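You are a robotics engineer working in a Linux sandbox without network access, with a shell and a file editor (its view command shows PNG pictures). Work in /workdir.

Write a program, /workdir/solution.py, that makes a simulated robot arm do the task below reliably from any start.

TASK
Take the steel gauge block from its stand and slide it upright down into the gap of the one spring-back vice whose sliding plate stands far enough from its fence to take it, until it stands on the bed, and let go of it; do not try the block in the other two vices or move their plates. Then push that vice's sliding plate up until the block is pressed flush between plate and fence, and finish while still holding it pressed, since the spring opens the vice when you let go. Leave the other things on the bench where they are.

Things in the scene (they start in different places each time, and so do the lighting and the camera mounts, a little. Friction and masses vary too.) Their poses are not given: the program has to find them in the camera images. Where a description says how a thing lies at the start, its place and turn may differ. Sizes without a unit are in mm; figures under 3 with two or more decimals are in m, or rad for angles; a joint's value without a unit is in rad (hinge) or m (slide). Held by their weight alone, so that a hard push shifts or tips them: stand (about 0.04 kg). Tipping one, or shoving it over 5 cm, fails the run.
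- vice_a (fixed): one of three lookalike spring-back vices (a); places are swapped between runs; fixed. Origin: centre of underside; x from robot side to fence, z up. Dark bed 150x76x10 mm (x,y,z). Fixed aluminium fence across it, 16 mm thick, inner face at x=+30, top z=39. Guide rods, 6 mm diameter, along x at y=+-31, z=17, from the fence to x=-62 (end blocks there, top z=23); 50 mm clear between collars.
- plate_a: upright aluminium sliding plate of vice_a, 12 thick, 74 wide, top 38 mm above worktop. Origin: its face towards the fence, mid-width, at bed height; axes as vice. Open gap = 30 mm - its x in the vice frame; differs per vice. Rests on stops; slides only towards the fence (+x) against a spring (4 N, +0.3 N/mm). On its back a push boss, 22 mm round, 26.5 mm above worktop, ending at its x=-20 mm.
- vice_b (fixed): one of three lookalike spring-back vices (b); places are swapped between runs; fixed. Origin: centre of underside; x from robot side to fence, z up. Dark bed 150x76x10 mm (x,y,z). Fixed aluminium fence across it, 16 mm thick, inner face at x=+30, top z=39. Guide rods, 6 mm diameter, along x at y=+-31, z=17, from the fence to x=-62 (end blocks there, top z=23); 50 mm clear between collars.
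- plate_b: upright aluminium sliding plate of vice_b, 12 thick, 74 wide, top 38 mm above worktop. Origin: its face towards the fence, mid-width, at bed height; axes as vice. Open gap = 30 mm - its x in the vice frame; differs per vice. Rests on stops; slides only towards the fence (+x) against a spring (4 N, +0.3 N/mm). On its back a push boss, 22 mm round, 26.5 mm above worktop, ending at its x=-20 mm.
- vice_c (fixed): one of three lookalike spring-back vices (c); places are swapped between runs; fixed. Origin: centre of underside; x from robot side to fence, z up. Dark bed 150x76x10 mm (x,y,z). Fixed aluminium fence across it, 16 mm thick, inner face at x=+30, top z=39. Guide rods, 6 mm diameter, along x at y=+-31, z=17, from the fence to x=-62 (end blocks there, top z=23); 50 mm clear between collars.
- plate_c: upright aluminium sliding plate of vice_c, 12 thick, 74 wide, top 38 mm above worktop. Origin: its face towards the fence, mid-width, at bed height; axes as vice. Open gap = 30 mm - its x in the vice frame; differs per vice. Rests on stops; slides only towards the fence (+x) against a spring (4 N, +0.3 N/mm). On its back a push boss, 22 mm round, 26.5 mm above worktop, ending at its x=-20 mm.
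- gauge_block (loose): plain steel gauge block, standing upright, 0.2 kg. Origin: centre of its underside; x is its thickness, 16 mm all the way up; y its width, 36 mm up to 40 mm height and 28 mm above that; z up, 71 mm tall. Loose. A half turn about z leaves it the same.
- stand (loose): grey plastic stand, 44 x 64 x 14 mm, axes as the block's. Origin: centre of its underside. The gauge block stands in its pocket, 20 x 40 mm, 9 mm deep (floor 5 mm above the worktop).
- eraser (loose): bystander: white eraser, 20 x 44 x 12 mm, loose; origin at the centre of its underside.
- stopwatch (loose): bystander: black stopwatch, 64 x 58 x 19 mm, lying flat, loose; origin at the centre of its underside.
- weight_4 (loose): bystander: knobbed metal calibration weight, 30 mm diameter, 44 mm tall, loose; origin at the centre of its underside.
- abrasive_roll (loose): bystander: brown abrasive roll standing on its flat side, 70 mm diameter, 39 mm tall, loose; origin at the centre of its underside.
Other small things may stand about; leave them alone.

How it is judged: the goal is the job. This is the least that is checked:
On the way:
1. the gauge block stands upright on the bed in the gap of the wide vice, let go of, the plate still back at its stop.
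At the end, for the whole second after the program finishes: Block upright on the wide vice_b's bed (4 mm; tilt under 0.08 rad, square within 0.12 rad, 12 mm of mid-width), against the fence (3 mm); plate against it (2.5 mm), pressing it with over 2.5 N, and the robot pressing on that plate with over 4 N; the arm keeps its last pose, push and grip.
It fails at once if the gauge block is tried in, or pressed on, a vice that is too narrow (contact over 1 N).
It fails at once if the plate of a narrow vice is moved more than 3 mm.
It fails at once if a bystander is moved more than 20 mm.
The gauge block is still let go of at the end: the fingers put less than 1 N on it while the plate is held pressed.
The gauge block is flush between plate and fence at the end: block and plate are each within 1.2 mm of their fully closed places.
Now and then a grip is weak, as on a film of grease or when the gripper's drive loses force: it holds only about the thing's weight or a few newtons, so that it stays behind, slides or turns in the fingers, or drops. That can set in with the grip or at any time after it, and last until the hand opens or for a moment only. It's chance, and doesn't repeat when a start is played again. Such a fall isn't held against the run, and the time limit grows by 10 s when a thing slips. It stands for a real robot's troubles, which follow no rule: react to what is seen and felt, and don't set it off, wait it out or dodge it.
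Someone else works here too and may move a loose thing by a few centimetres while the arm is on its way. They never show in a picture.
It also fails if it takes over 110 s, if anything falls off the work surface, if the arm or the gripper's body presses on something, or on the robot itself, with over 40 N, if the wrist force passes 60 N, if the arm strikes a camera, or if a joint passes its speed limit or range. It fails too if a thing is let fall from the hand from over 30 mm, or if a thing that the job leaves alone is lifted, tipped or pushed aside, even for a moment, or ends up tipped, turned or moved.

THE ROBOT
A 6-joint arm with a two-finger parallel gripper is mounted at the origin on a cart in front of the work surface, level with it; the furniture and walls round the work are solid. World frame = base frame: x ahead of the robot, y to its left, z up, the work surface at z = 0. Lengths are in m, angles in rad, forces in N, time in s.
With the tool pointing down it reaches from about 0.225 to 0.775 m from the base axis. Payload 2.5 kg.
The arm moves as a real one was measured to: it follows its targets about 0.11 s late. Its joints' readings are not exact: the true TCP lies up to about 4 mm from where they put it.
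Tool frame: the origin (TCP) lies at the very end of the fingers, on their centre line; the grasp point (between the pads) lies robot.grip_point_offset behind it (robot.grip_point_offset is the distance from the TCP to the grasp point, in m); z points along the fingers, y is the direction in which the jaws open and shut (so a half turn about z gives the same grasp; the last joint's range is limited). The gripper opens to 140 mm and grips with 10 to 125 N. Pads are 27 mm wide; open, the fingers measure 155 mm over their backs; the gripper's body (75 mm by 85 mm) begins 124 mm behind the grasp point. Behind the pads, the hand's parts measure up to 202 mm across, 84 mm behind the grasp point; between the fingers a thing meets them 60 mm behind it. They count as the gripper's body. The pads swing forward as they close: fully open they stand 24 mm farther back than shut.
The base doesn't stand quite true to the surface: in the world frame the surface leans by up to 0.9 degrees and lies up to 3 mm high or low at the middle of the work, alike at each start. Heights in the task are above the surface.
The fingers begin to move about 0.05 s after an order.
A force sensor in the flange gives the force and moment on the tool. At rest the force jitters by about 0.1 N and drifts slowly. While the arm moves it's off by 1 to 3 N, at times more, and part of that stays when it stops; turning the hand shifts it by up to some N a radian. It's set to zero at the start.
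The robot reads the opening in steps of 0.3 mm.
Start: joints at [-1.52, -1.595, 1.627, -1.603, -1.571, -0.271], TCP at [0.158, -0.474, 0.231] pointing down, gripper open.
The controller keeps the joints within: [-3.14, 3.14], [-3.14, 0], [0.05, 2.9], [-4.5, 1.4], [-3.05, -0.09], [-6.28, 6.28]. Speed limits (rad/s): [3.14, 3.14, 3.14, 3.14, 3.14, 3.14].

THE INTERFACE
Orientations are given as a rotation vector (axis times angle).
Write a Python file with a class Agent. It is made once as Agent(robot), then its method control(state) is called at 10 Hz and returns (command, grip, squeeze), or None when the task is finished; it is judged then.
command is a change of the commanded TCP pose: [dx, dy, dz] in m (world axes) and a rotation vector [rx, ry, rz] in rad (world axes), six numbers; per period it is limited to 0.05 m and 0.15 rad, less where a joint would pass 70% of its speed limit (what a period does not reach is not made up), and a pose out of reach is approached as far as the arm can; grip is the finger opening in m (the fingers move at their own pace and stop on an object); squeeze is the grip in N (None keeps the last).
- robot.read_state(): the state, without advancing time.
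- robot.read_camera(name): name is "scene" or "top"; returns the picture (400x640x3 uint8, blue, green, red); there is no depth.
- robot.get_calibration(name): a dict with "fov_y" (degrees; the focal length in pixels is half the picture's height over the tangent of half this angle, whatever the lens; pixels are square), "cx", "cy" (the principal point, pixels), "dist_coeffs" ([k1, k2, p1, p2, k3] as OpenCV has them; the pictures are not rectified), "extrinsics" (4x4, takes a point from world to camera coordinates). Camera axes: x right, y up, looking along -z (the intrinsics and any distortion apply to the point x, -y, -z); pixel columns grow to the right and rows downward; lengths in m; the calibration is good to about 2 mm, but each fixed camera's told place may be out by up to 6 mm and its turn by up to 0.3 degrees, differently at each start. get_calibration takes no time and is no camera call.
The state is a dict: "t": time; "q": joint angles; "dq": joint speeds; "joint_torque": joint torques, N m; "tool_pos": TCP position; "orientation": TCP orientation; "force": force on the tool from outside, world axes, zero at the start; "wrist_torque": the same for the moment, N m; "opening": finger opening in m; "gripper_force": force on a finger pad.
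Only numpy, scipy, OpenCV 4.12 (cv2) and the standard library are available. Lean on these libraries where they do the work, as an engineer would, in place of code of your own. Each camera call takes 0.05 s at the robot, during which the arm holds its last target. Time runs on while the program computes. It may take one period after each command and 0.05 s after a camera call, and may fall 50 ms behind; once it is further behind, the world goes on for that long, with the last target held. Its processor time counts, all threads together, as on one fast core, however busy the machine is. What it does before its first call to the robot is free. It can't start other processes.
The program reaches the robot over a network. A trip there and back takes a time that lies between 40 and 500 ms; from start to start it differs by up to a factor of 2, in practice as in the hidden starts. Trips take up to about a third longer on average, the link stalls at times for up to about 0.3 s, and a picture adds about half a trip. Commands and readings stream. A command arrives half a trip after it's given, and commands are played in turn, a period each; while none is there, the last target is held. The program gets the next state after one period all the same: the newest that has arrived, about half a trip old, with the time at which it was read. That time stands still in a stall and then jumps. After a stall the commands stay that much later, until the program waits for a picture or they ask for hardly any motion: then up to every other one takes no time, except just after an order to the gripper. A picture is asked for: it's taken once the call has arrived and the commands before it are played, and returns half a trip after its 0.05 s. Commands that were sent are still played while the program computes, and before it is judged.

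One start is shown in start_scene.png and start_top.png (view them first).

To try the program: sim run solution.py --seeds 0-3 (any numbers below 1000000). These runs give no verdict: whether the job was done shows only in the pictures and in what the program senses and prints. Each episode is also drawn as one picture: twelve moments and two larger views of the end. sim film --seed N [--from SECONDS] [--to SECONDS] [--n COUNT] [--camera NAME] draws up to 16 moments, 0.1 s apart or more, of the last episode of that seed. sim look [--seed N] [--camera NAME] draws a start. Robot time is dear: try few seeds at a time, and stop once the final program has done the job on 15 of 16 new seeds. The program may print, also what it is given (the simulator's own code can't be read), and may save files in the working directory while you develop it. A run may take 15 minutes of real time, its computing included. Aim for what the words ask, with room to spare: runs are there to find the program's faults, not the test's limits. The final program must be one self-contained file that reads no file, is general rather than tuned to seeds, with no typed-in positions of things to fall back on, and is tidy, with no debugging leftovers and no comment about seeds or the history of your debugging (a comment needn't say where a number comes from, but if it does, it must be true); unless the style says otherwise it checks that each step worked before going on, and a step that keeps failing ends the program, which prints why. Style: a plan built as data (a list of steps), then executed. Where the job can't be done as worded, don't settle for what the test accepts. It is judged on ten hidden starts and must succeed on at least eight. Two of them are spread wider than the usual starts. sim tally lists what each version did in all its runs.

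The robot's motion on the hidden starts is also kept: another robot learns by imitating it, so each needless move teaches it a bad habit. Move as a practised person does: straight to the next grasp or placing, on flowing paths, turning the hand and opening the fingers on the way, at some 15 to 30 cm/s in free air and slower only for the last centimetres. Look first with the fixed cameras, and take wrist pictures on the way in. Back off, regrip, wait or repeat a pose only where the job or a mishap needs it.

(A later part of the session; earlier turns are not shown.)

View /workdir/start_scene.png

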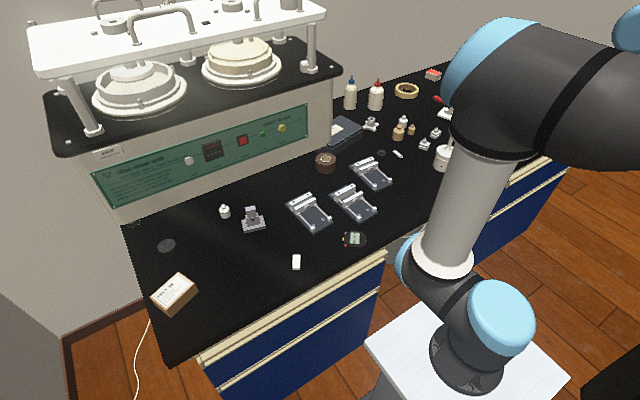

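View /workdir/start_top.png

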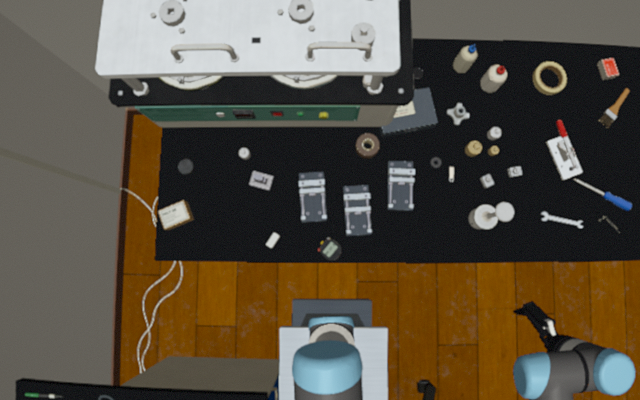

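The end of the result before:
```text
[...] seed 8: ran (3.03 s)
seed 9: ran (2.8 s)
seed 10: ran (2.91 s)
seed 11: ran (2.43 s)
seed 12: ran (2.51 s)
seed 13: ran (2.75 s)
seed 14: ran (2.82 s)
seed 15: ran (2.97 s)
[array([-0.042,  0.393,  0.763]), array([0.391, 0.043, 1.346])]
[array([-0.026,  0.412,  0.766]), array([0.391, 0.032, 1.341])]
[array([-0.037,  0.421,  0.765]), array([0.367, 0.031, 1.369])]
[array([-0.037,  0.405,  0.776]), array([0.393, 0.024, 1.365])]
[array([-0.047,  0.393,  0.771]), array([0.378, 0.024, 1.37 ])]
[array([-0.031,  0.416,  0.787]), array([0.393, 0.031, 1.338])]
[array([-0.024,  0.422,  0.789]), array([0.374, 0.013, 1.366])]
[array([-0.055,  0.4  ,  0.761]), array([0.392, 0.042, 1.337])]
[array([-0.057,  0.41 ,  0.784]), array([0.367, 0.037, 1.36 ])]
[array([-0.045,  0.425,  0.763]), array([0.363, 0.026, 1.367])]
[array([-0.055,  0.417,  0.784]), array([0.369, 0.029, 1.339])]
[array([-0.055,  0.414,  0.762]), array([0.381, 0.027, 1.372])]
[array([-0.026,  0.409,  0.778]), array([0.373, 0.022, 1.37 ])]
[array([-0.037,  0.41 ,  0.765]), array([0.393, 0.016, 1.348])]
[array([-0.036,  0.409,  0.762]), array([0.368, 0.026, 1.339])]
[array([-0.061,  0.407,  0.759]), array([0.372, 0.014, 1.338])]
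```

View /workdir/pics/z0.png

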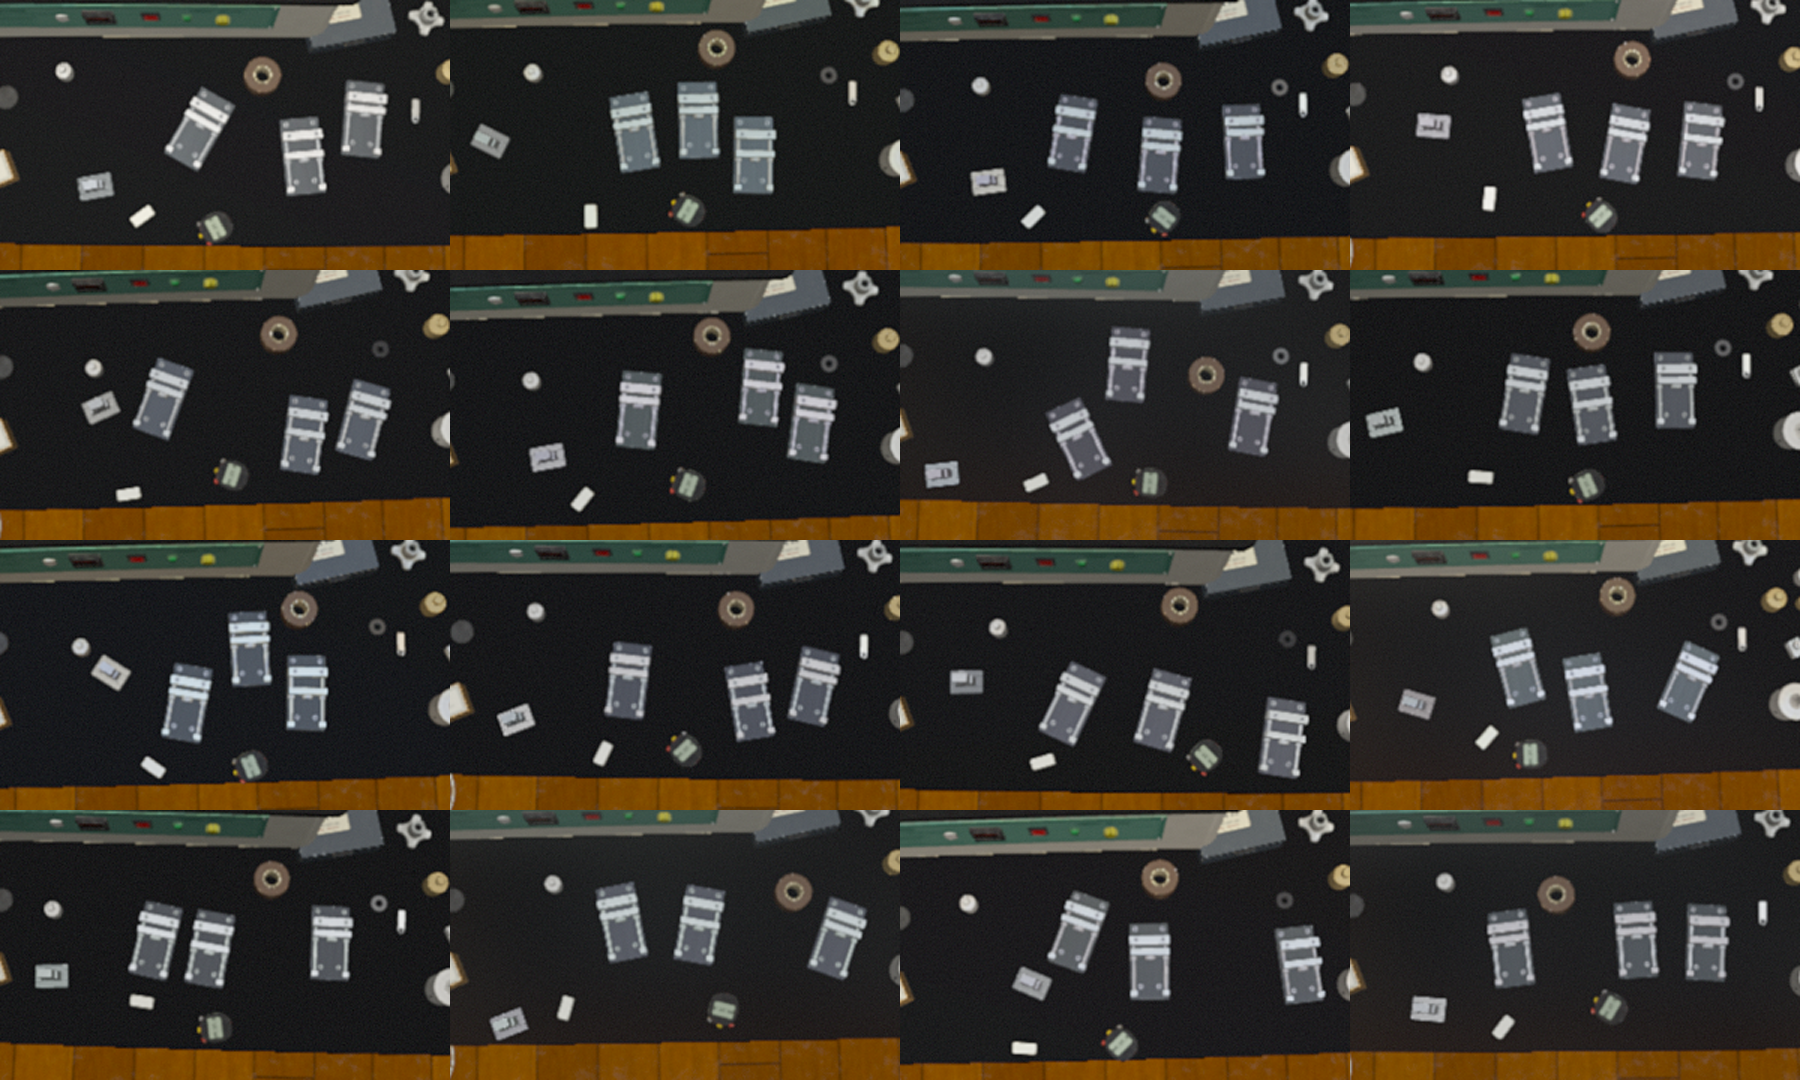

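```bash
cd /workdir; cat > vis.py <<'E'
import cv2
import numpy as np
from scipy.optimize import least_squares
from scipy.spatial.transform import Rotation

cv2.setNumThreads(1)
MM = 1e-3


def pose(position, rotation=None):
    """4x4 transform from a position and a rotation matrix."""
    frame = np.eye(4)
    frame[:3, 3] = position
    if rotation is not None:
        frame[:3, :3] = rotation
    return frame


def turn(x=0.0, y=0.0, z=0.0):
    """Rotation matrix of a rotation vector."""
    return cv2.Rodrigues(np.array([x, y, z], float))[0]


def apply(frame, points):
    return np.asarray(points) @ frame[:3, :3].T + frame[:3, 3]


class Camera:
    def __init__(self, calibration, blur):
        self.focal = 200 / np.tan(np.radians(calibration["fov_y"]) / 2)
        self.centre = np.array([calibration["cx"], calibration["cy"]])
        self.dist = np.array(calibration["dist_coeffs"], float)
        self.from_world = np.diag([1.0, -1, -1, 1]) @ np.array(calibration["extrinsics"])
        self.blur = blur

    @property
    def position(self):
        return -self.from_world[:3, :3].T @ self.from_world[:3, 3]

    def project(self, points):
        p = apply(self.from_world, points)
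        x, y = p[..., 0] / p[..., 2], p[..., 1] / p[..., 2]
        k1, k2, p1, p2, k3 = self.dist
        r = x * x + y * y
        radial = 1 + r * (k1 + r * (k2 + r * k3))
        u = x * radial + 2 * p1 * x * y + p2 * (r + 2 * x * x)
        v = y * radial + p1 * (r + 2 * y * y) + 2 * p2 * x * y
        return np.stack([u, v], -1) * self.focal + self.centre


class Solid:
    """A convex prism (sizes in mm). Faces of one material and direction share a shade."""

    def __init__(self, material, layer, near, far):
        n = len(near)
        self.layer = layer
        self.points = np.vstack([near, far]) * MM
        self.low, self.high = self.points.min(0), self.points.max(0)
        loops = [list(range(n)), list(range(n, 2 * n))]
        loops += [[i, (i + 1) % n, (i + 1) % n + n, i + n] for i in range(n)]
        self.loops = [np.array(loop) for loop in loops]
        centres = np.array([self.points[loop].mean(0) for loop in loops])
        normals = centres - self.points.mean(0)
        self.normals = normals / np.linalg.norm(normals, axis=1, keepdims=True)
        self.offsets = (self.normals * centres).sum(1)
        self.shades = [(material, *np.round(normal, 1)) for normal in self.normals]


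def box(material, layer, x, y, z):
    ring = [(x[0], y[0]), (x[1], y[0]), (x[1], y[1]), (x[0], y[1])]
    return Solid(material, layer, *[[(a, b, h) for a, b in ring] for h in z])


def octagon(a, b, radius):
    angles = (np.arange(8) + 0.5) * np.pi / 4
    return list(zip(a + 1.05 * radius * np.cos(angles), b + 1.05 * radius * np.sin(angles)))


def rod(material, layer, x, y, z, radius):
    return Solid(material, layer, *[[(end, a, b) for a, b in octagon(y, z, radius)] for end in x])


def stud(material, layer, x, y, z, radius):
    return Solid(material, layer, *[[(a, b, end) for a, b in octagon(x, y, radius)] for end in z])
E
cat > v2.py <<'E'
import pickle,glob,cv2,numpy as np
from vis import *
fs=sorted(glob.glob('data/g_*'))
rows=[]
for f in fs[:12]:
    d=pickle.load(open(f,'rb'))
    cams={n:Camera(d['cal'][n],1) for n in d['cal']}
    X,Y=np.meshgrid(np.arange(.24,.66,.002),np.arange(-.36,.46,.002),indexing='ij')
    P=np.stack([X,Y,0*X+.014],-1)
    im=cv2.remap(d['img']['top'][0],cams['top'].project(P).astype('f4'),None,1).mean(2)
    n,l,st,c=cv2.connectedComponentsWithStats((im>65).astype('u1'))
    k=[i for i in range(n) if 650<st[i,4]<1000 and c[i,0]>220 and c[i,0]<370][0]
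    p=P[int(c[k,1]),int(c[k,0])]; print(p)
    r=[]
    for n in cams:
        u=cams[n].project(p+[0,0,.02]).astype(int)
        r.append(cv2.resize(d['img'][n][0][u[1]-22:u[1]+22,u[0]-22:u[0]+22],None,fx=7,fy=7,interpolation=cv2.INTER_NEAREST))
    rows.append(np.vstack(r))
cv2.imwrite('pics/z0.png',np.vstack([np.hstack(rows[:6]),np.hstack(rows[6:])]))
E
python3 v2.py
```

View /workdir/pics/z0.png

```text
[0.46  0.274 0.014]
[0.522 0.368 0.014]
[0.464 0.28  0.014]
[0.564 0.29  0.014]
[0.548 0.258 0.014]
[0.472 0.252 0.014]
[0.392 0.36  0.014]
[0.504 0.356 0.014]
[0.566 0.222 0.014]
[0.46  0.34  0.014]
[0.546 0.324 0.014]
[0.494 0.306 0.014]
```

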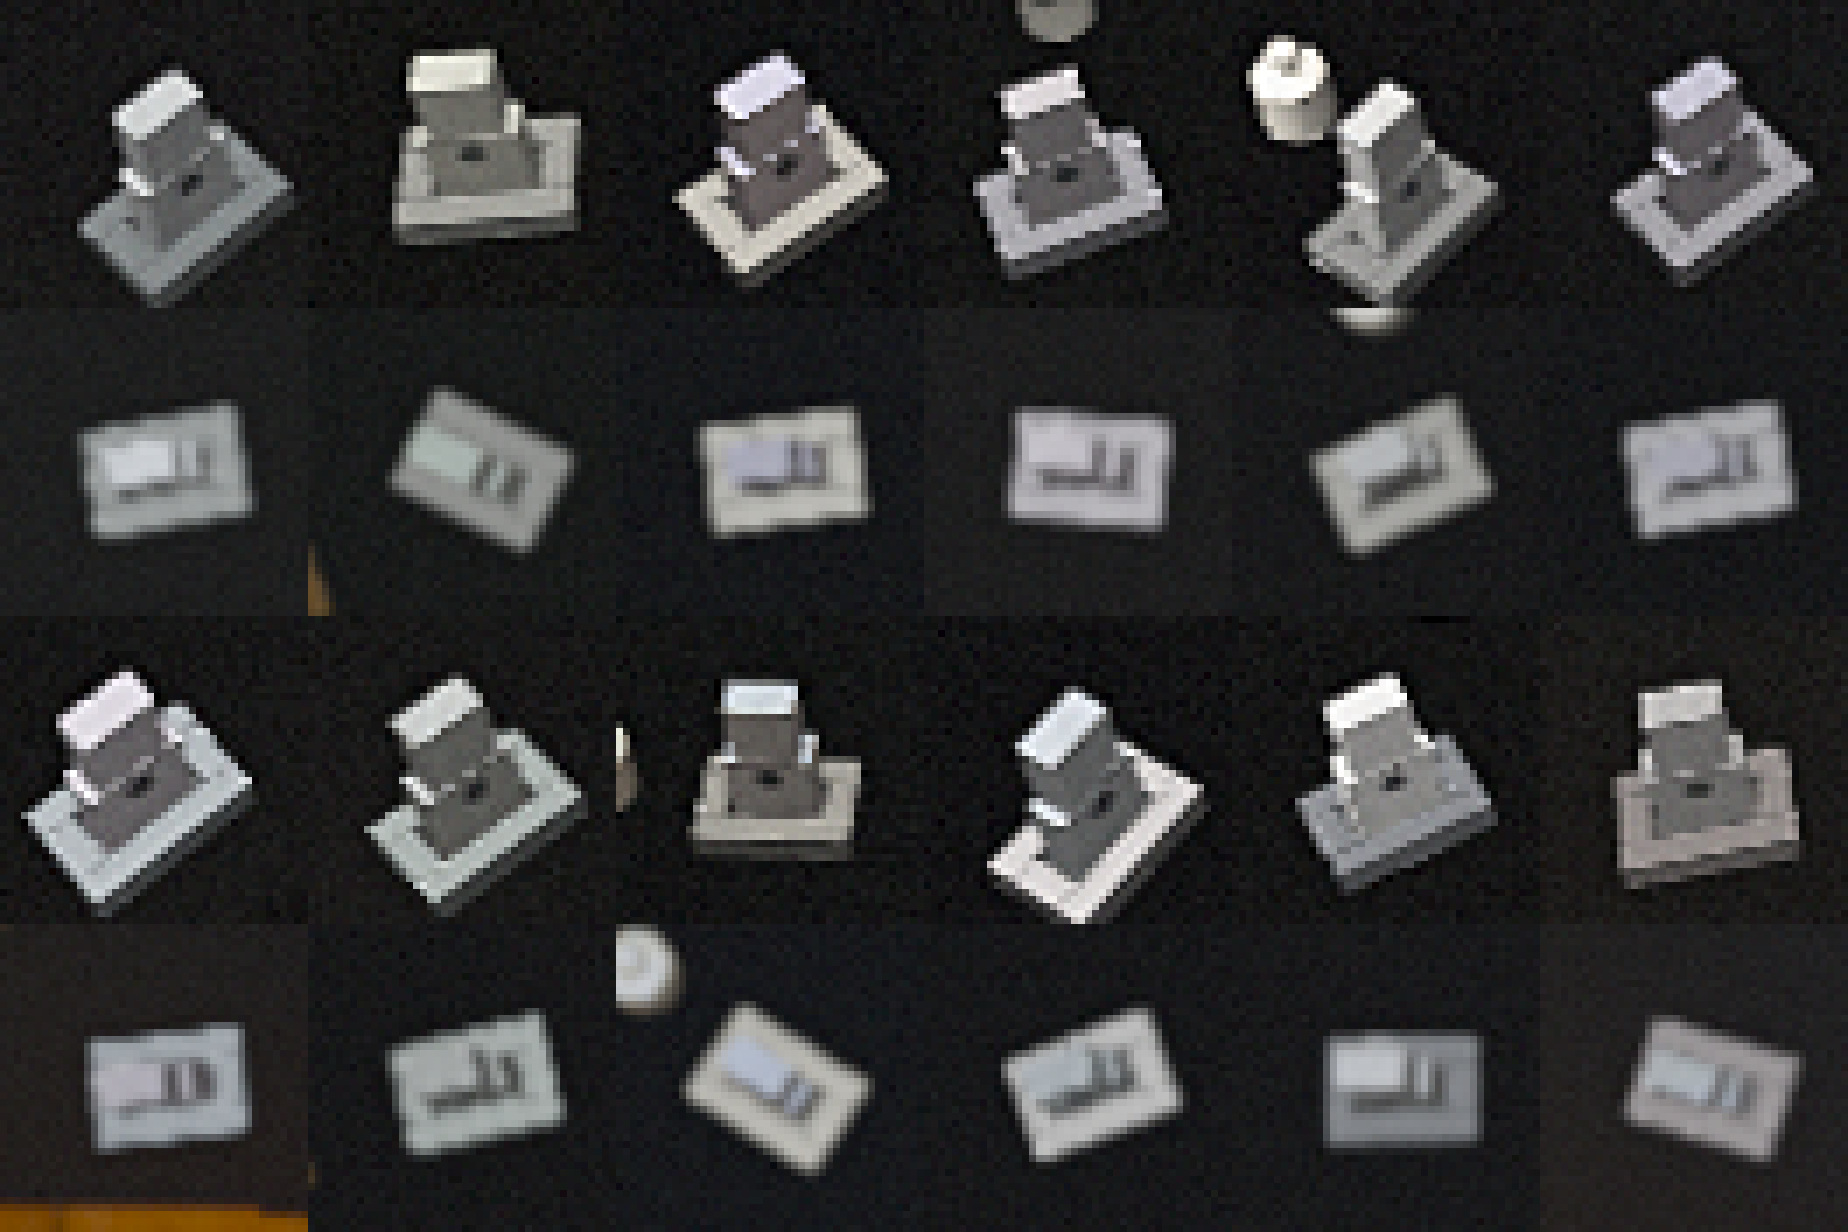

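```bash
cd /workdir; cat >> vis.py <<'E'


SIDES = (-1, 1)
BLOCK = [box("steel", 0, (-8, 8), (-18, 18), (0, 40)), box("steel", 1, (-8, 8), (-14, 14), (40, 71))]
STAND = [box("plastic", 0, (-22, 22), (-32, 32), (0, 14))]
BLOCK_ON_STAND = STAND + [box("steel", 1, (-8, 8), (-18, 18), (12, 45)),
                          box("steel", 2, (-8, 8), (-14, 14), (45, 76))]
VICE = ([box("bed", 0, (-75, 75), (-38, 38), (0, 10)), box("alloy", 2, (30, 46), (-38, 38), (10, 39))]
        + [stud("bolt", 1, x, s * y, (10, 11), 5) for s in SIDES for x, y in ((64, 26), (-52, 17))]
        + [rod("rod", 3, (-62, 30), s * 31, 17, 3) for s in SIDES]
        + [box("alloy", 4, (-72, -62), (s * 31 - 6, s * 31 + 6), (10, 23)) for s in SIDES])
PLATE = [box("alloy", 0, (-12, 0), (-37, 37), (13, 38)), rod("boss", 1, (-20, -12), 0, 26.5, 11)]
PLATE += [rod("rod", 1, (-22, -12), s * 31, 17, 4) for s in SIDES]


def vice_bodies(frame, gap):
    return [(frame, VICE), (frame @ pose([30 * MM - gap, 0, 0]), PLATE)]


class View:
    """A window of one picture, against which drawings of a model are compared."""
    FINE = 4

    def __init__(self, camera, picture, bodies, margin=5):
        self.camera = camera
        corners = np.vstack([camera.project(apply(frame, s.points)) for frame, solids in bodies for s in solids])
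        size = np.array(picture.shape[1::-1])
        self.low = np.clip(np.floor(corners.min(0)).astype(int) - margin, 0, size - 8)
        high = np.clip(np.ceil(corners.max(0)).astype(int) + margin + 1, self.low + 8, size)
        self.grey = picture[self.low[1]:high[1], self.low[0]:high[0]].mean(2).astype(np.float32)
        self.labels = {"bench": 0}
        self.shades = np.zeros(256, np.float32)
        self.weights = np.ones(self.grey.size, np.float32)

    def label_image(self, bodies):
        """Paint the bodies' faces, back to front, at FINE times the resolution."""
        canvas = np.zeros(np.multiply(self.grey.shape, self.FINE), np.uint8)
        for frame, solids in bodies:
            eye = (self.camera.position - frame[:3, 3]) @ frame[:3, :3]
            solids = sorted(solids, key=lambda s: s.layer if eye[2] > s.low[2] else -s.layer)
            pixels = self.camera.project(apply(frame, np.vstack([s.points for s in solids])))
            pixels = np.round(((pixels - self.low + 0.5) * self.FINE - 0.5) * 16).astype(np.int32)
            for solid in solids:
                for face in np.flatnonzero(solid.normals @ eye > solid.offsets):
                    label = self.labels.setdefault(solid.shades[face], len(self.labels))
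                    cv2.fillConvexPoly(canvas, pixels[solid.loops[face]], label, cv2.LINE_8, 4)
                pixels = pixels[len(solid.points):]
        return canvas

    def soften(self, image):
        return cv2.GaussianBlur(image, (5, 5), self.camera.blur)

    def draw(self, bodies):
        fine = cv2.LUT(self.label_image(bodies), self.shades)
        return self.soften(cv2.resize(fine, self.grey.shape[::-1], interpolation=cv2.INTER_AREA)).ravel()

    def residual(self, bodies):
        """Fit the faces' shades, reweight outlying pixels, and return picture minus drawing."""
        canvas = self.label_image(bodies)
        (h, w), n = self.grey.shape, len(self.labels)
        cells = canvas.reshape(h, self.FINE, w, self.FINE) + n * np.arange(h * w).reshape(h, 1, w, 1)
        cover = np.bincount(cells.ravel(), minlength=h * w * n).astype(np.float32) / self.FINE ** 2
        cover = self.soften(cover.reshape(h, w, n)).reshape(-1, n)
        weighted = cover.T * self.weights
        ridge = 0.1
        self.shades[:] = self.grey.mean()
        self.shades[:n] = np.clip(np.linalg.solve(weighted @ cover + ridge * np.eye(n),
                                                  weighted @ self.grey.ravel() + ridge * self.grey.mean()), 0, 300)
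        residual = self.grey.ravel() - cover @ self.shades[:n]
        self.covered = 1 - cover[:, 0]
        self.weights = 1 / (1 + (residual / 30) ** 2)
        return residual

    def match(self, bodies):
        """Share of the picture's variance, on and close round the bodies, that their drawing explains."""
        residual = self.residual(bodies)
        near = cv2.dilate(self.covered.reshape(self.grey.shape), np.ones((5, 5))).ravel() > 0.5
        return 1 - np.mean(residual[near] ** 2) / (self.grey.ravel()[near].var() + 1e-6) if near.any() else 0.0


def fit(views, model, start, steps, rounds=8):
    """Gauss-Newton fit of model(parameters) -> bodies to the views; steps are about half a pixel's worth."""
    values, steps = np.array(start, float), np.array(steps)
    for _ in range(rounds):
        normal, gradient = np.eye(len(values)) * 100.0, np.zeros(len(values))
        nudged = [(model(values + step), model(values - step)) for step in np.diag(steps)]
        for view in views:
            residual = view.residual(model(values))
            jacobian = np.array([view.draw(up) - view.draw(down) for up, down in nudged]) / 2
            normal += (jacobian * view.weights) @ jacobian.T
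            gradient += (jacobian * view.weights) @ residual
        change = np.clip(np.linalg.solve(normal, gradient), -4, 4)
        values += change * steps
        if np.abs(change).max() < 0.06:
            break
    return values


GRID = 3 * MM
REACH_LOW, REACH_HIGH = np.array([0.2, -0.56]), np.array([0.82, 0.6])


def plan_view(camera, picture, height):
    """The picture as a map of the arm's reach at the given height; rows run along x, columns along y."""
    x, y = np.meshgrid(*[np.arange(a, b, GRID) for a, b in zip(REACH_LOW, REACH_HIGH)], indexing="ij")
    pixels = camera.project(np.stack([x, y, np.full_like(x, height)], -1)).astype(np.float32)
    return cv2.remap(picture, pixels, None, cv2.INTER_LINEAR).mean(2).astype(np.float32)


def search(plan, patches, yaws, count, apart):
    """The best places (x, y, yaw) in a plan view for a pattern of (x range, y range, grey) patches in mm."""
    radius = int(max(np.hypot(max(np.abs(x)), max(np.abs(y))) for x, y, _ in patches) * MM / GRID) + 2
    size = 2 * radius + 1
    padded = cv2.copyMakeBorder(plan, *[radius] * 4, cv2.BORDER_REPLICATE)
    scores = []
    for yaw in yaws:
        pattern = np.zeros((4 * size, 4 * size), np.float32)
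        for (x0, x1), (y0, y1), grey in patches:
            ring = np.array([(x0, y0), (x1, y0), (x1, y1), (x0, y1)]) @ turn(z=yaw)[:2, :2].T
            cv2.fillConvexPoly(pattern, np.int32(ring[:, ::-1] * 4 * MM / GRID + 2 * size), grey)
        pattern = cv2.resize(pattern, (size, size), interpolation=cv2.INTER_AREA)
        scores.append(cv2.matchTemplate(padded, pattern, cv2.TM_CCOEFF_NORMED))
    best, which = np.max(scores, 0), np.argmax(scores, 0)
    places = []
    for _ in range(count):
        row, column = np.unravel_index(best.argmax(), best.shape)
        places.append([*(REACH_LOW + GRID * np.array([row, column])), yaws[which[row, column]]])
        cv2.circle(best, (int(column), int(row)), int(apart / GRID), -1, -1)
    return places


VICE_PATTERN = [((-75, 75), (-38, 38), 70), ((-72, 30), (28, 34), 140), ((-72, 30), (-34, -28), 140),
                ((30, 46), (-38, 38), 170), ((-8, 20), (-37, 37), 120)]
STAND_PATTERN = [((-22, 22), (-32, 32), 120)]
E
cat > t1.py <<'E'
import os; os.environ['OMP_NUM_THREADS']='1';os.environ['OPENBLAS_NUM_THREADS']='1'
import pickle,glob,cv2,numpy as np,time
from vis import *
np.set_printoptions(precision=1,suppress=True,linewidth=200)
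fs=sorted(glob.glob('data/g_*'))
fr=lambda p:pose([p[0],p[1],0],turn(z=p[2]))
vm=lambda p:vice_bodies(fr(p),p[3]); sm=lambda p:[(fr(p),BLOCK_ON_STAND)]
out=[];pics=[];avg=[]
for f in fs:
    d=pickle.load(open(f,'rb'));t0=time.process_time()
    cams={n:Camera(d['cal'][n],b) for n,b in(('top',.75),('scene',.4))}; im={n:d['img'][n][0] for n in cams}
    pl=plan_view(cams['top'],im['top'],.018)
    V=search(pl,VICE_PATTERN,np.radians(np.arange(-64,65,8)),4,.07);S=search(pl,STAND_PATTERN,np.radians(np.arange(-90,90,15)),5,.04)
    t1=time.process_time()
    sc=[[View(cams[n],im[n],sm(s)).match(sm(s)) for n in cams] for s in S]; print('stand',(np.array(sc)*100).T.round())
    R=[]
    for m,p,st in [(vm,v+[.018],[.001,.001,.02,.001]) for v in V[:3]]+[(sm,S[np.argmax(np.sum(sc,1))],[.001,.001,.04])]:
        r={}
        for n in cams:
            v=View(cams[n],im[n],m(p),7);p=fit([v],m,p,st,12);r[n]=p
            print(n,p*1000,round(v.match(m(p)),3),end=' ')
            if f==fs[0]:
                dr=v.draw(m(p)).reshape(v.grey.shape);pics.append(np.hstack([cv2.resize(a,(300,300),interpolation=0) for a in(v.grey,dr,128+2*(v.grey-dr))]))
        if m is vm and p[3]>.02:
            X,Y=np.meshgrid(np.arange(-.09,.09,.0002),np.arange(-.05,.05,.0002))
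            avg.append([cv2.remap(im['top'],cams['top'].project(apply(fr(r['top']),np.stack([X,Y,0*X+z],-1))).astype('f4'),None,cv2.INTER_CUBIC) for z in(.011,.02,.039)])
        print();R.append(r)
    out.append((d['cal'],R));print('t',t1-t0,time.process_time()-t1)
pickle.dump(out,open('data/fits.pkl','wb'))
cv2.imwrite('pics/z0.png',np.vstack([np.hstack(pics[i:i+2]) for i in range(0,8,2)]))
cv2.imwrite('pics/z1.png',np.vstack(np.mean(avg,0)))
E
python3 t1.py
```

View /workdir/pics/z0.png

View /workdir/pics/z1.png

```text
stand [[92. 65. 68. 38. 42.]
 [46. 23. 34. 33. 22.]]
top [ 576.6   71.9 -514.3   11.6] 0.982 scene [ 573.1   67.1 -518.7    8.3] 0.686 
top [ 597.2 -253.4 -100.     9.6] 0.975 scene [ 595.4 -253.8 -100.4    9.7] 0.72 
top [ 522.9 -131.3   85.4   24.3] 0.973 scene [ 522.6 -131.7   85.4   23.9] 0.596 
top [460.8 275.9 185.8] 0.976 scene [459.9 275.2 187.8] 0.309 
t 0.06957742500000003 0.413272149
stand [[94. 62. 59. 60. 32.]
 [37. 37. 51. 38. 14.]]
top [536.7  83.4 145.6  11.3] 0.97 scene [539.6  79.8 146.5  10.9] 0.929 
top [ 486.9 -148.8  -41.4   23.9] 0.97 scene [ 489.4 -150.   -33.1   24.1] 0.923 
top [558.  -41.8   2.7   8.9] 0.966 scene [560.7 -44.2   3.7   9. ] 0.927 
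top [ 523.5  369.  -474.8] 0.982 scene [ 527.7  362.3 -458.5] 0.929 
t 0.054055611 0.332310287
stand [[80. 62. 61. 61. 40.]
 [76. 25. 44. 32. 33.]]
top [ 513.   -63.5 -107.9   11.4] 0.969 scene [ 514.8  -62.6 -100.    10.9] 0.925 
top [ 536.5 -232.1   11.4    9.5] 0.966 scene [ 539.2 -231.1   20.1    9.3] 0.923 
top [ 560.6  111.1 -185.3   24.5] 0.973 scene [ 561.2  111.8 -177.2   23.9] 0.919 
top [465.2 281.1 118.4] 0.969 scene [465.3 281.3 126.5] 0.94 
t 0.05276227099999997 0.29920475000000013
stand [[90. 65. 70. 61. 35.]
 [32. 36. 40. 33. 20.]]
top [549.3  63.7 165.2  11.4] 0.968 scene [550.1  68.4 168.5  11. ] 0.901 
top [ 529.5 -242.3 -134.4   24.4] 0.973 scene [ 529.3 -236.  -128.3   24.1] 0.88 
top [ 525.3  -91.9 -200.3    9.6] 0.978 scene [ 525.3  -86.4 -199.8    9.1] 0.882 
top [565.7 292.7 -94.9] 0.97 scene [566.3 298.6 -88.9] 0.931 
t 0.05210627999999984 0.35225860100000017
stand [[87. 67. 57. 73. 35.]
 [37. 34. 23. 34. 29.]]
top [ 564.6  133.3 -374.8    9.7] 0.98 scene [ 564.3  134.1 -372.3   10.8] 0.701 
top [ 483.1 -147.7 -179.3   24.5] 0.974 scene [ 483.4 -144.7 -208.6   24.7] 0.612 
top [ 509.2 -268.6 -311.5   11.4] 0.976 scene [ 508.2 -263.8 -323.1   11.1] 0.66 
top [548.8 259.4 389.5] 0.975 scene [547.  261.6 442.3] 0.335 
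t 0.05290204999999992 0.3347694680000002
stand [[89. 63. 58. 61. 31.]
 [66. 33. 45. 32. 17.]]
top [ 560.9   73.2 -125.7    9.4] 0.972 scene [ 561.4   70.2 -118.7    9.2] 0.92 
top [ 523.4 -264.5 -184.5   11.3] 0.97 scene [ 525.2 -268.2 -173.1   11.1] 0.925 
top [ 598.  -168.8 -138.2   24.1] 0.971 scene [ 599.4 -171.7 -122.4   23.8] 0.914 
top [472.7 253.8 154.8] 0.973 scene [472.5 249.8 148.4] 0.937 
t 0.05245590100000008 0.35897537600000007
stand [[87. 62. 60. 57. 36.]
 [16. 31. 49. 33. 15.]]
top [623.8  -3.3 -65.2  24.3] 0.97 scene [631.    0.4 -61.7  24.2] 0.922 
top [ 524.  -256.6 -166.1    9.6] 0.975 scene [ 529.4 -252.7 -156.5    9.1] 0.894 
top [470.8  91.6 464.5  11.2] 0.97 scene [478.2  96.4 465.6  11.2] 0.94 
top [ 635.6  463.2 -954.4] 0.643 scene [ 634.4  461.7 -546.9] 0.526 
t 0.05194554000000018 0.35687360499999965
stand [[91. 62. 60. 40. 37.]
 [64. 20. 41. 25. 26.]]
top [ 560.9   83.6 -172.1   11.3] 0.973 scene [ 555.4   85.7 -181.    11. ] 0.907 
top [538.1 -48.1 131.3  24.6] 0.976 scene [531.1 -45.  130.7  24.1] 0.906 
top [ 564.5 -212.8   -8.1    8.6] 0.954 scene [ 564.8 -211.8  -16.9    6.5] 0.656 
top [506.1 357.2 222. ] 0.968 scene [504.5 358.7 206.5] 0.94 
t 0.05177750999999997 0.34857109600000014
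stand [[94. 64. 66. 42. 40.]
 [54. 28. 35. 13. 35.]]
top [ 503.4   72.8 -201.5    9.6] 0.976 scene [ 506.6   71.5 -204.7    9.3] 0.927 
top [ 517.2 -165.3  -51.6   24.6] 0.97 scene [ 519.7 -166.1  -50.5   24.4] 0.934 
top [609.2 -55.6  23.6  11.5] 0.968 scene [612.4 -56.2  25.3  11.3] 0.942 
top [ 567.3  224.4 -583.7] 0.985 scene [ 570.2  222.3 -561.6] 0.932 
t 0.053951350999999814 0.30958131899999985
stand [[82. 62. 62. 55. 34.]
 [40. 32. 30. 23. 26.]]
top [ 543.4  118.4 -104.6   11.6] 0.976 scene [ 541.7  118.8 -105.9    8.5] 0.67 
top [ 534.8 -255.1 -229.2    9.7] 0.976 scene [ 533.3 -253.8 -226.7    8.7] 0.667 
top [ 503.6 -125.5  162.2   24.7] 0.972 scene [ 503.5 -124.9  136.    23.3] 0.588 
top [460.8 342.8 381.9] 0.976 scene [460.6 341.7 377.4] 0.417 
t 0.05402020099999971 0.3663689809999999
stand [[91. 64. 57. 71. 31.]
 [67. 38. 28. 44. 26.]]
top [ 507.3  114.8 -424.3    9.4] 0.983 scene [ 508.4  115.9 -422.8    9.2] 0.932 
top [ 443.5 -298.5 -146.6   24.4] 0.971 scene [ 444.7 -296.2 -137.    24. ] 0.712 
top [ 496.1  -62.6 -272.6   11.5] 0.977 scene [ 497.2  -60.5 -268.1   11. ] 0.932 
top [547.4 324.2  30.5] 0.974 scene [549.1 325.2  28.7] 0.943 
t 0.0546125420000001 0.33480805800000013
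stand [[93. 65. 60. 54. 35.]
 [69. 39. 37. 32.  7.]]
top [564.4 102.5 235.7  11.7] 0.971 scene [564.5 102.8 232.7  11.2] 0.945 
top [510.8 -36.8 133.8  24.4] 0.972 scene [509.9 -35.8 135.5  24.4] 0.94 
top [ 525.9 -241.1 -455.3    9.5] 0.976 scene [ 524.5 -239.4 -451.5    9.7] 0.936 
top [ 495.8  306.9 -309.7] 0.981 scene [ 497.2  306.9 -313.1] 0.918 
t 0.05231140099999987 0.30088437100000043
stand [[87. 61. 72. 48. 40.]
 [45. 24. 35. 39. 34.]]
top [ 562.8 -208.9  -26.7    9.6] 0.972 scene [ 560.3 -212.2  -22.8    9.1] 0.92 
top [ 559.4  143.5 -193.2   11.5] 0.977 scene [ 556.2  139.  -195.4   10.9] 0.898 
top [ 545.3   33.5 -158.9   24.4] 0.971 scene [ 542.3   29.7 -158.6   24. ] 0.919 
top [480.9 349.8  56. ] 0.971 scene [478.2 344.6  39.7] 0.936 
t 0.051922670000000615 0.36497541099999964
stand [[87. 63. 61. 55. 33.]
 [44.  7. 21. 19. 19.]]
top [590.4 123.6 181.1  11.6] 0.978 scene [587.  120.4 177.2   7.2] 0.697 
top [ 582.4  -31.2 -200.    24.5] 0.969 scene [ 574.3  -34.3 -200.9   16.5] 0.686 
top [ 549.9 -303.8 -362.6    9.6] 0.977 scene [ 545.3 -307.1 -347.2    4.8] 0.67 
top [392.2 348.3 351.8] 0.966 scene [388.1 345.7 360.3] 0.58 
t 0.05281065099999971 0.2587924189999997
stand [[89. 61. 62. 32. 20.]
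 [64. 34. 32. 17. 25.]]
top [531.3 -33.  -11.5   8.7] 0.961 scene [531.4 -32.6 -11.4   9. ] 0.933 
top [ 594.2  105.6 -367.    11.5] 0.977 scene [ 594.4  105.1 -373.6   11. ] 0.837 
top [ 517.9 -328.1   89.3   24.6] 0.97 scene [ 515.3 -324.7   92.    24.1] 0.918 
top [ 492.5  198.2 -420.7] 0.988 scene [ 494.2  196.8 -429.3] 0.884 
t 0.051112769999999585 0.29965667000000007
stand [[83. 61. 74. 58. 27.]
 [53. 13. 32. 13. 17.]]
top [ 561.1 -103.3   58.3   11.6] 0.969 scene [ 558.1 -103.9   51.6    7.8] 0.659 
top [545.8 142.2 120.9   9.6] 0.968 scene [544.  139.3 116.9   5. ] 0.677 
top [ 554.6 -241.5  -64.9   24.2] 0.969 scene [ 552.3 -242.3  -79.6   21.4] 0.564 
top [426.4 303.6 -86.7] 0.964 scene [420.3 299.2 -96. ] 0.925 
t 0.05212127000000066 0.3615227879999994
[ WARN:0@6.560] global loadsave.cpp:1063 imwrite_ Unsupported depth image for selected encoder is fallbacked to CV_8U.
```

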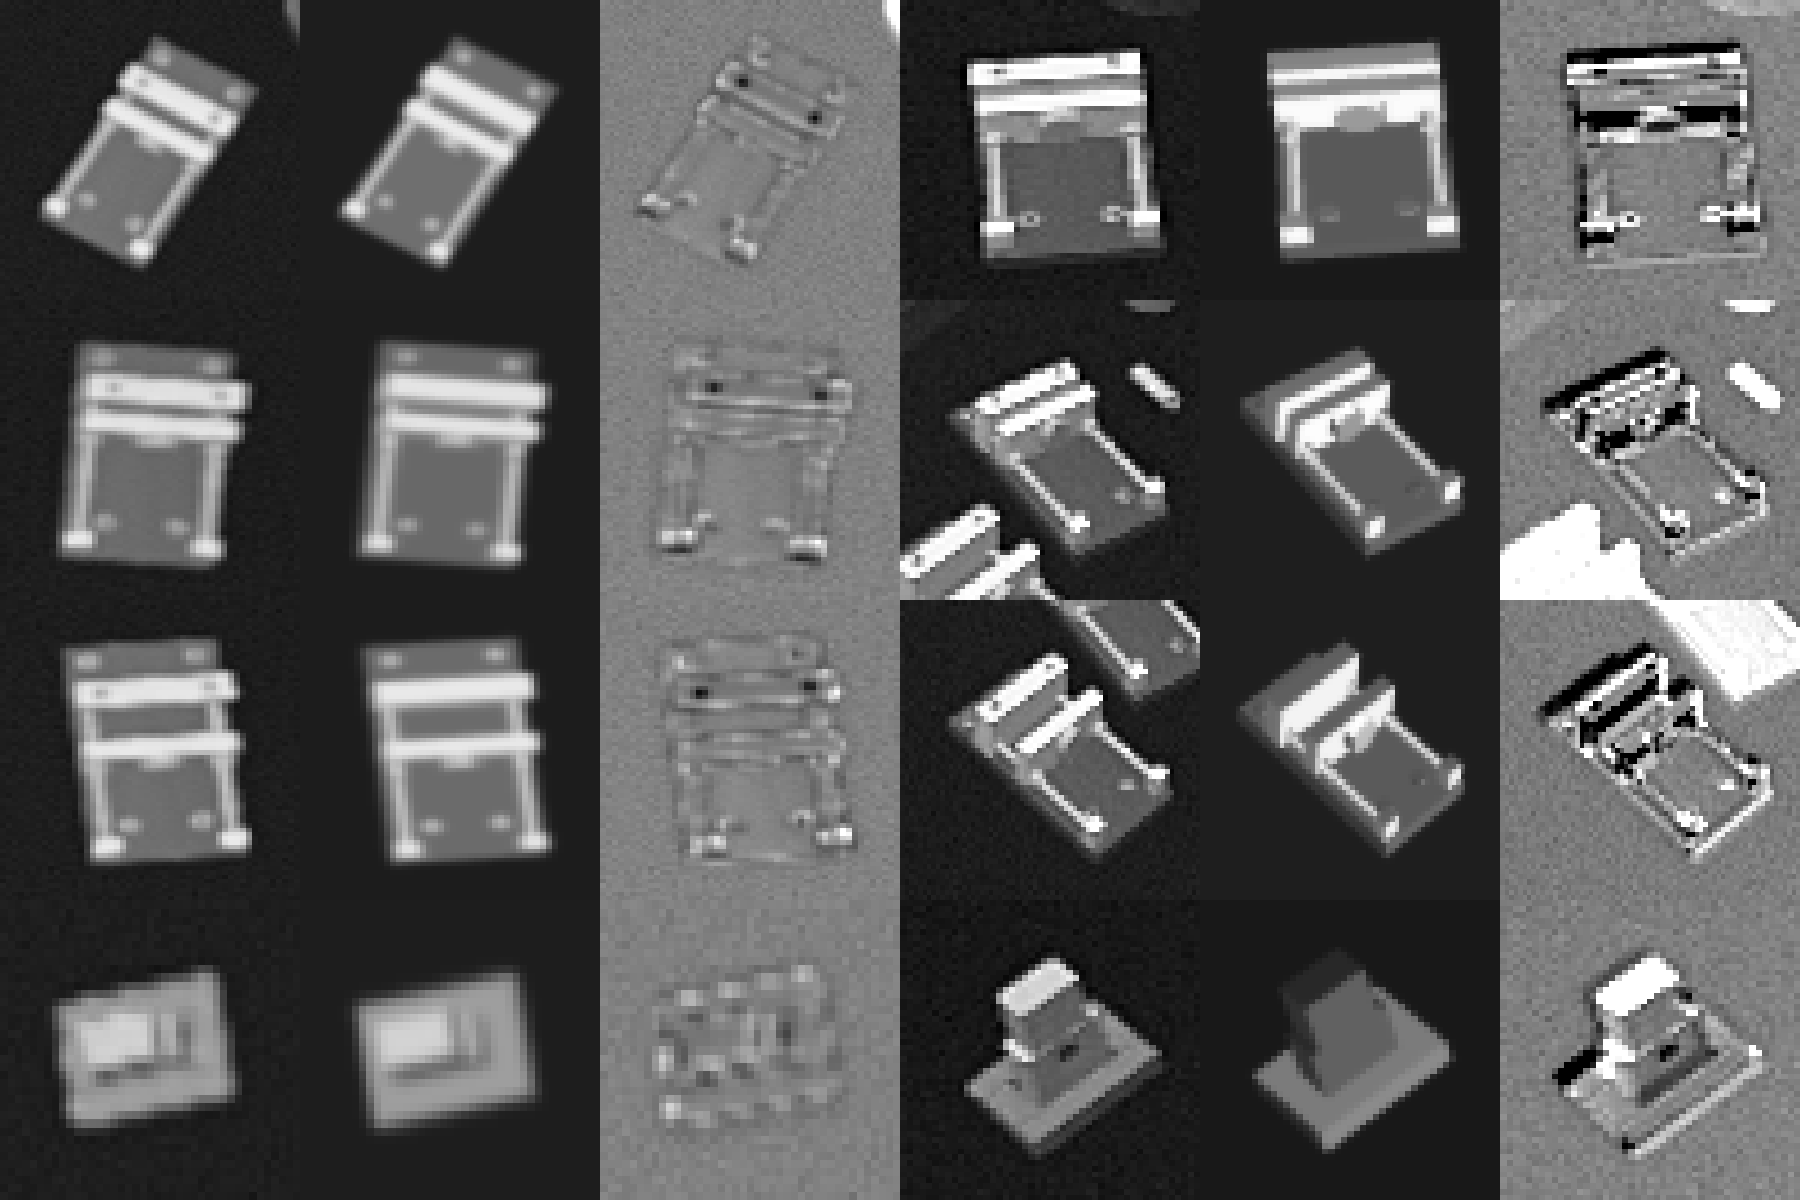

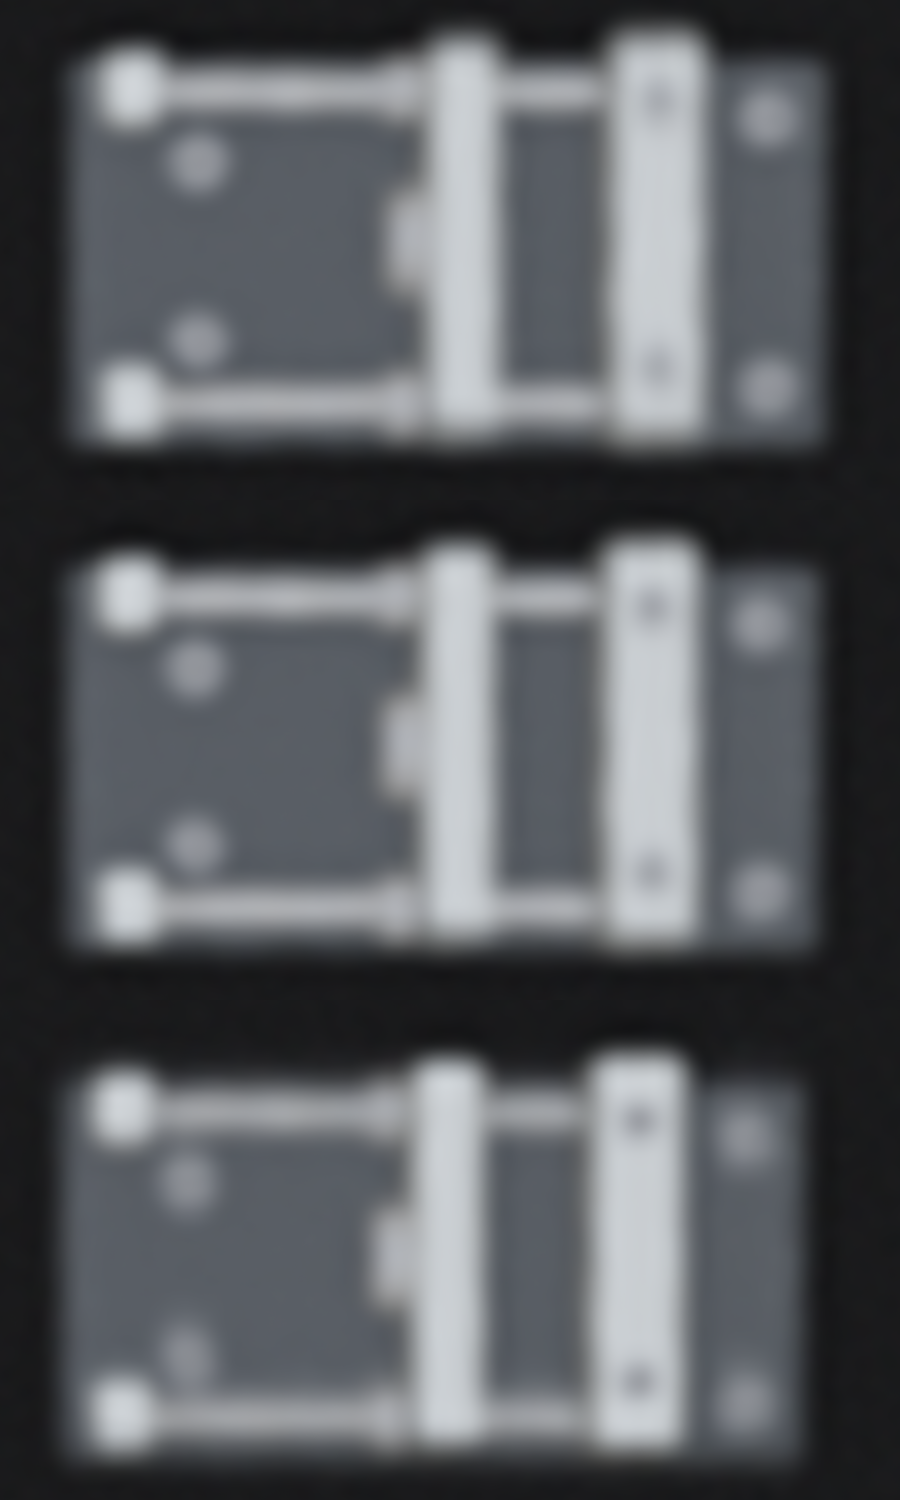

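```bash
cd /workdir; python3 - <<'E'
s=open('vis.py').read()
a=s.index('VICE = (');b=s.index('def vice_bodies')
s=s[:a]+'''VICE = ([box("bed", 0, (-75, 75), (-38, 38), (0, 10)), box("alloy", 2, (30, 46), (-38, 38), (10, 39))]
        + [stud("bolt", 1, x, s * y, (10, 11), 5.5) for s in SIDES for x, y in ((63, 27), (-50, 18))]
        + [stud("bolt", 3, 38, s * 27, (38.9, 39), 2.5) for s in SIDES]
        + [rod("rod", 3, (-58, 30), s * 31, 17, 3) for s in SIDES]
        + [box("alloy", 4, (-70, -58), (s * 31 - 6.5, s * 31 + 6.5), (10, 23)) for s in SIDES])
PLATE = ([box("alloy", 0, (-12, 0), (-37, 37), (11, 38)), rod("boss", 1, (-20, -12), 0, 26.5, 11)]
         + [rod("rod", 1, (-20, -12), s * 31, 17, 5.5) for s in SIDES])
GREY = {"bench": 20, "steel": 220, "plastic": 170, "bed": 90, "alloy": 240, "bolt": 130, "rod": 220,
        "boss": 220, "finger": 30}


'''+s[b:]
s=s.replace('{"bench": 0}','{("bench", 0, 0, 1): 0}')
s=s.replace('''    def match(self''','''    def sketch(self, bodies):
        """The bodies in their usual greys, lit from above."""
        self.label_image(bodies)
        up = bodies[0][0][2, :3]
        for (material, *normal), label in self.labels.items():
            self.shades[label] = GREY[material] * (0.45 + 0.55 * max(up @ normal, 0))
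        return self.draw(bodies).reshape(self.grey.shape)

    def match(self''')
s=s.replace('''GRID = 3 * MM''','''def coarse_shift(camera, picture, bodies, reach):
    """The level shift, of up to reach pixels, that best lays a sketch of the bodies on the picture."""
    tight, wide = View(camera, picture, bodies, 2), View(camera, picture, bodies, 2 + reach)
    scores = cv2.matchTemplate(wide.grey, tight.sketch(bodies), cv2.TM_CCOEFF_NORMED)
    pixels = cv2.minMaxLoc(scores)[3] + wide.low - tight.low
    origin = bodies[0][0][:3, 3]
    slope = (camera.project(origin + np.eye(3)[:2] * MM) - camera.project(origin)).T / MM
    return np.linalg.solve(slope, pixels)


def locate(camera, picture, model, start, steps, reach):
    """Find a model, whose first parameters are x and y, near its start. Returns parameters and match."""
    values = np.array(start, float)
    values[:2] += coarse_shift(camera, picture, model(values), reach)
    view = View(camera, picture, model(values))
    values = fit([view], model, values, steps)
    return values, view.match(model(values))


GRID = 3 * MM''')
s+='''

class Bench:
    """What the two cameras tell of the work surface and the things on it."""
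    MIDDLE = np.array([0.52, 0.0])
    STEPS = [MM, MM, 0.03, MM]

    def __init__(self, cameras):
        self.cameras = cameras
        self.plane = np.zeros(3)

    def frame(self, place):
        """Frame of a thing that rests on the surface at (x, y, yaw)."""
        height, *slope = self.plane
        z = height + np.dot(slope, place[:2] - self.MIDDLE)
        return pose([place[0], place[1], z], turn(slope[1], -slope[0]) @ turn(z=place[2]))

    def vice_model(self, place):
        return vice_bodies(self.frame(place), place[3])

    def stand_model(self, place):
        return [(self.frame(place), BLOCK_ON_STAND)]

    def in_both(self, pictures, model, place, least):
        """A thing's place as each camera has it, and its match; None unless it fits the top picture."""
        steps = self.STEPS[:len(place)]
        top, top_match = locate(self.cameras["top"], pictures["top"], model, place, steps, 1)
        if top_match < least:
            return None
        scene, match = locate(self.cameras["scene"], pictures["scene"], model, top, steps, 8)
        return {"top": top, "scene": scene, "match": min(match, top_match)}

    def find_things(self, pictures):
        plan = plan_view(self.cameras["top"], pictures["top"], 16 * MM)
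        vices = [self.in_both(pictures, self.vice_model, [*place, 17 * MM], 0.8)
                 for place in search(plan, VICE_PATTERN, np.radians(np.arange(-80, 81, 8)), 4, 0.07)]
        stands = [self.in_both(pictures, self.stand_model, place, 0.7)
                  for place in search(plan, STAND_PATTERN, np.radians(np.arange(-90, 90, 15)), 5, 0.03)]
        best = lambda found, count: sorted(filter(None, found), key=lambda thing: -thing["match"])[:count]
        return best(vices, 3), best(stands, 1)
'''
open('vis.py','w').write(s)
E
cat > t2.py <<'E'
import os; os.environ['OMP_NUM_THREADS']='1';os.environ['OPENBLAS_NUM_THREADS']='1'
import pickle,glob,cv2,numpy as np,time
from vis import *
np.set_printoptions(precision=1,suppress=True,linewidth=200)
out=[]
for f in sorted(glob.glob('data/g_*')):
    d=pickle.load(open(f,'rb'));t0=time.process_time()
    cams={n:Camera(d['cal'][n],b) for n,b in(('top',.7),('scene',.4))}; im={n:d['img'][n][0] for n in cams}
    B=Bench(cams);V,S=B.find_things(im)
    print([round(float(t['match']),2) for t in V+S],*[1000*(t['scene']-t['top'])[:3] for t in V+S],round(time.process_time()-t0,2))
    out.append((cams,V+S))
# plane over all starts
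A=[];b=[]
for cams,T in out:
    for t in T:
        p=np.r_[t['top'][:2],.02]; g=lambda c:(p-c.position)[:2]/(c.position-p)[2]
        k=g(cams['scene'])-g(cams['top'])
        for i in(0,1): A.append(k[i]*np.array([1,p[0]-.52,p[1]]));b.append((t['scene']-t['top'])[i])
x=np.linalg.lstsq(np.array(A),np.array(b))[0];print(x*1000,1000*np.std(b-np.array(A)@x))
E
python3 t2.py
```

```text
[0.95, 0.94, 0.94, 0.94] [-12.    0.7   3.6] [-11.4  -1.1  -0.6] [-13.6   2.8   7. ] [-8.5 -3.   3. ] 0.35
[0.96, 0.95, 0.95, 0.94] [ 3.1 -3.6 -0.1] [ 2.8 -2.5  1.7] [ 2.6 -1.5  6.7] [ 4.6 -7.  -1.8] 0.33
[0.95, 0.95, 0.95, 0.94] [2.  0.5 5.8] [0.9 1.  7. ] [2.9 0.8 8.8] [0.1 0.2 9.6] 0.37
[0.96, 0.95, 0.95, 0.93] [ 0.5  6.7 -0.1] [0.4 8.5 1.9] [0.7 7.8 0.9] [0.5 5.9 3.6] 0.3
[0.94, 0.93, 0.93, 0.94] [-12.9  11.    1.9] [-12.7   6.3  -2.4] [-13.7  13.9   8.4] [-11.2   3.7   5.5] 0.36
[0.95, 0.95, 0.95, 0.94] [ 1.8 -4.6  8.3] [ 0.5 -3.3  7.5] [ 1.4 -3.8 15.6] [-0.1 -4.  -3.9] 0.34
[0.96, 0.96, 0.96, 0.94] [7.4 5.3 0.2] [7.5 4.9 0.5] [5.9 5.8 1. ] [ 8.1  5.6 -7.5] 0.33
[0.95, 0.94, 0.94, 0.94] [-6.7  3.9 -4.9] [-8.2  4.8 -2.4] [-5.2  2.5 -8.3] [ -1.6   1.2 -18. ] 0.37
[0.96, 0.95, 0.95, 0.93] [ 3.2 -0.9  2.6] [ 2.9 -1.3  1.4] [ 3.5 -1.6 -2.4] [ 3.  -2.  20.2] 0.34
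[0.95, 0.95, 0.94, 0.94] [-11.3   4.6   4.2] [-10.6   2.    2.6] [-11.4   7.1   7.6] [-9.6  0.3 -1.9] 0.35
[0.95, 0.95, 0.72, 0.94] [1.4 2.6 3.9] [ 1.4  1.5 -1.5] [1.3 2.6 6.1] [1.6 1.3 6.4] 0.34
[0.97, 0.96, 0.95, 0.92] [ 0.3  0.4 -2.2] [-0.6  0.4  0.9] [-1.6  1.8  2.4] [ 1.4 -0.  -3.3] 0.32
[0.95, 0.95, 0.95, 0.94] [-2.9 -4.3  1.1] [-2.1 -3.6  3.3] [-3.  -4.7 -2.3] [ -2.9  -5.3 -16.6] 0.32
[0.96, 0.96, 0.95, 0.94] [-10.9  -4.4  -2.4] [-11.5  -3.5  -1.6] [-12.6  -1.9   1.5] [-9.1 -4.7 -6.3] 0.32
[0.96, 0.95, 0.86, 0.88] [ 0.2  0.3 -2.6] [-2.3  3.7 -4.1] [ 0.6 -0.5 -6.6] [  1.6  -1.5 -10.7] 0.32
[0.95, 0.94, 0.94, 0.93] [-11.1  -0.3  -2.9] [-8.6 -4.3 -3.1] [-12.3   1.4   1.9] [ -6.2  -4.8 -14.4] 0.31
[-3.5  4.   7.5] 5.194979845802581
```

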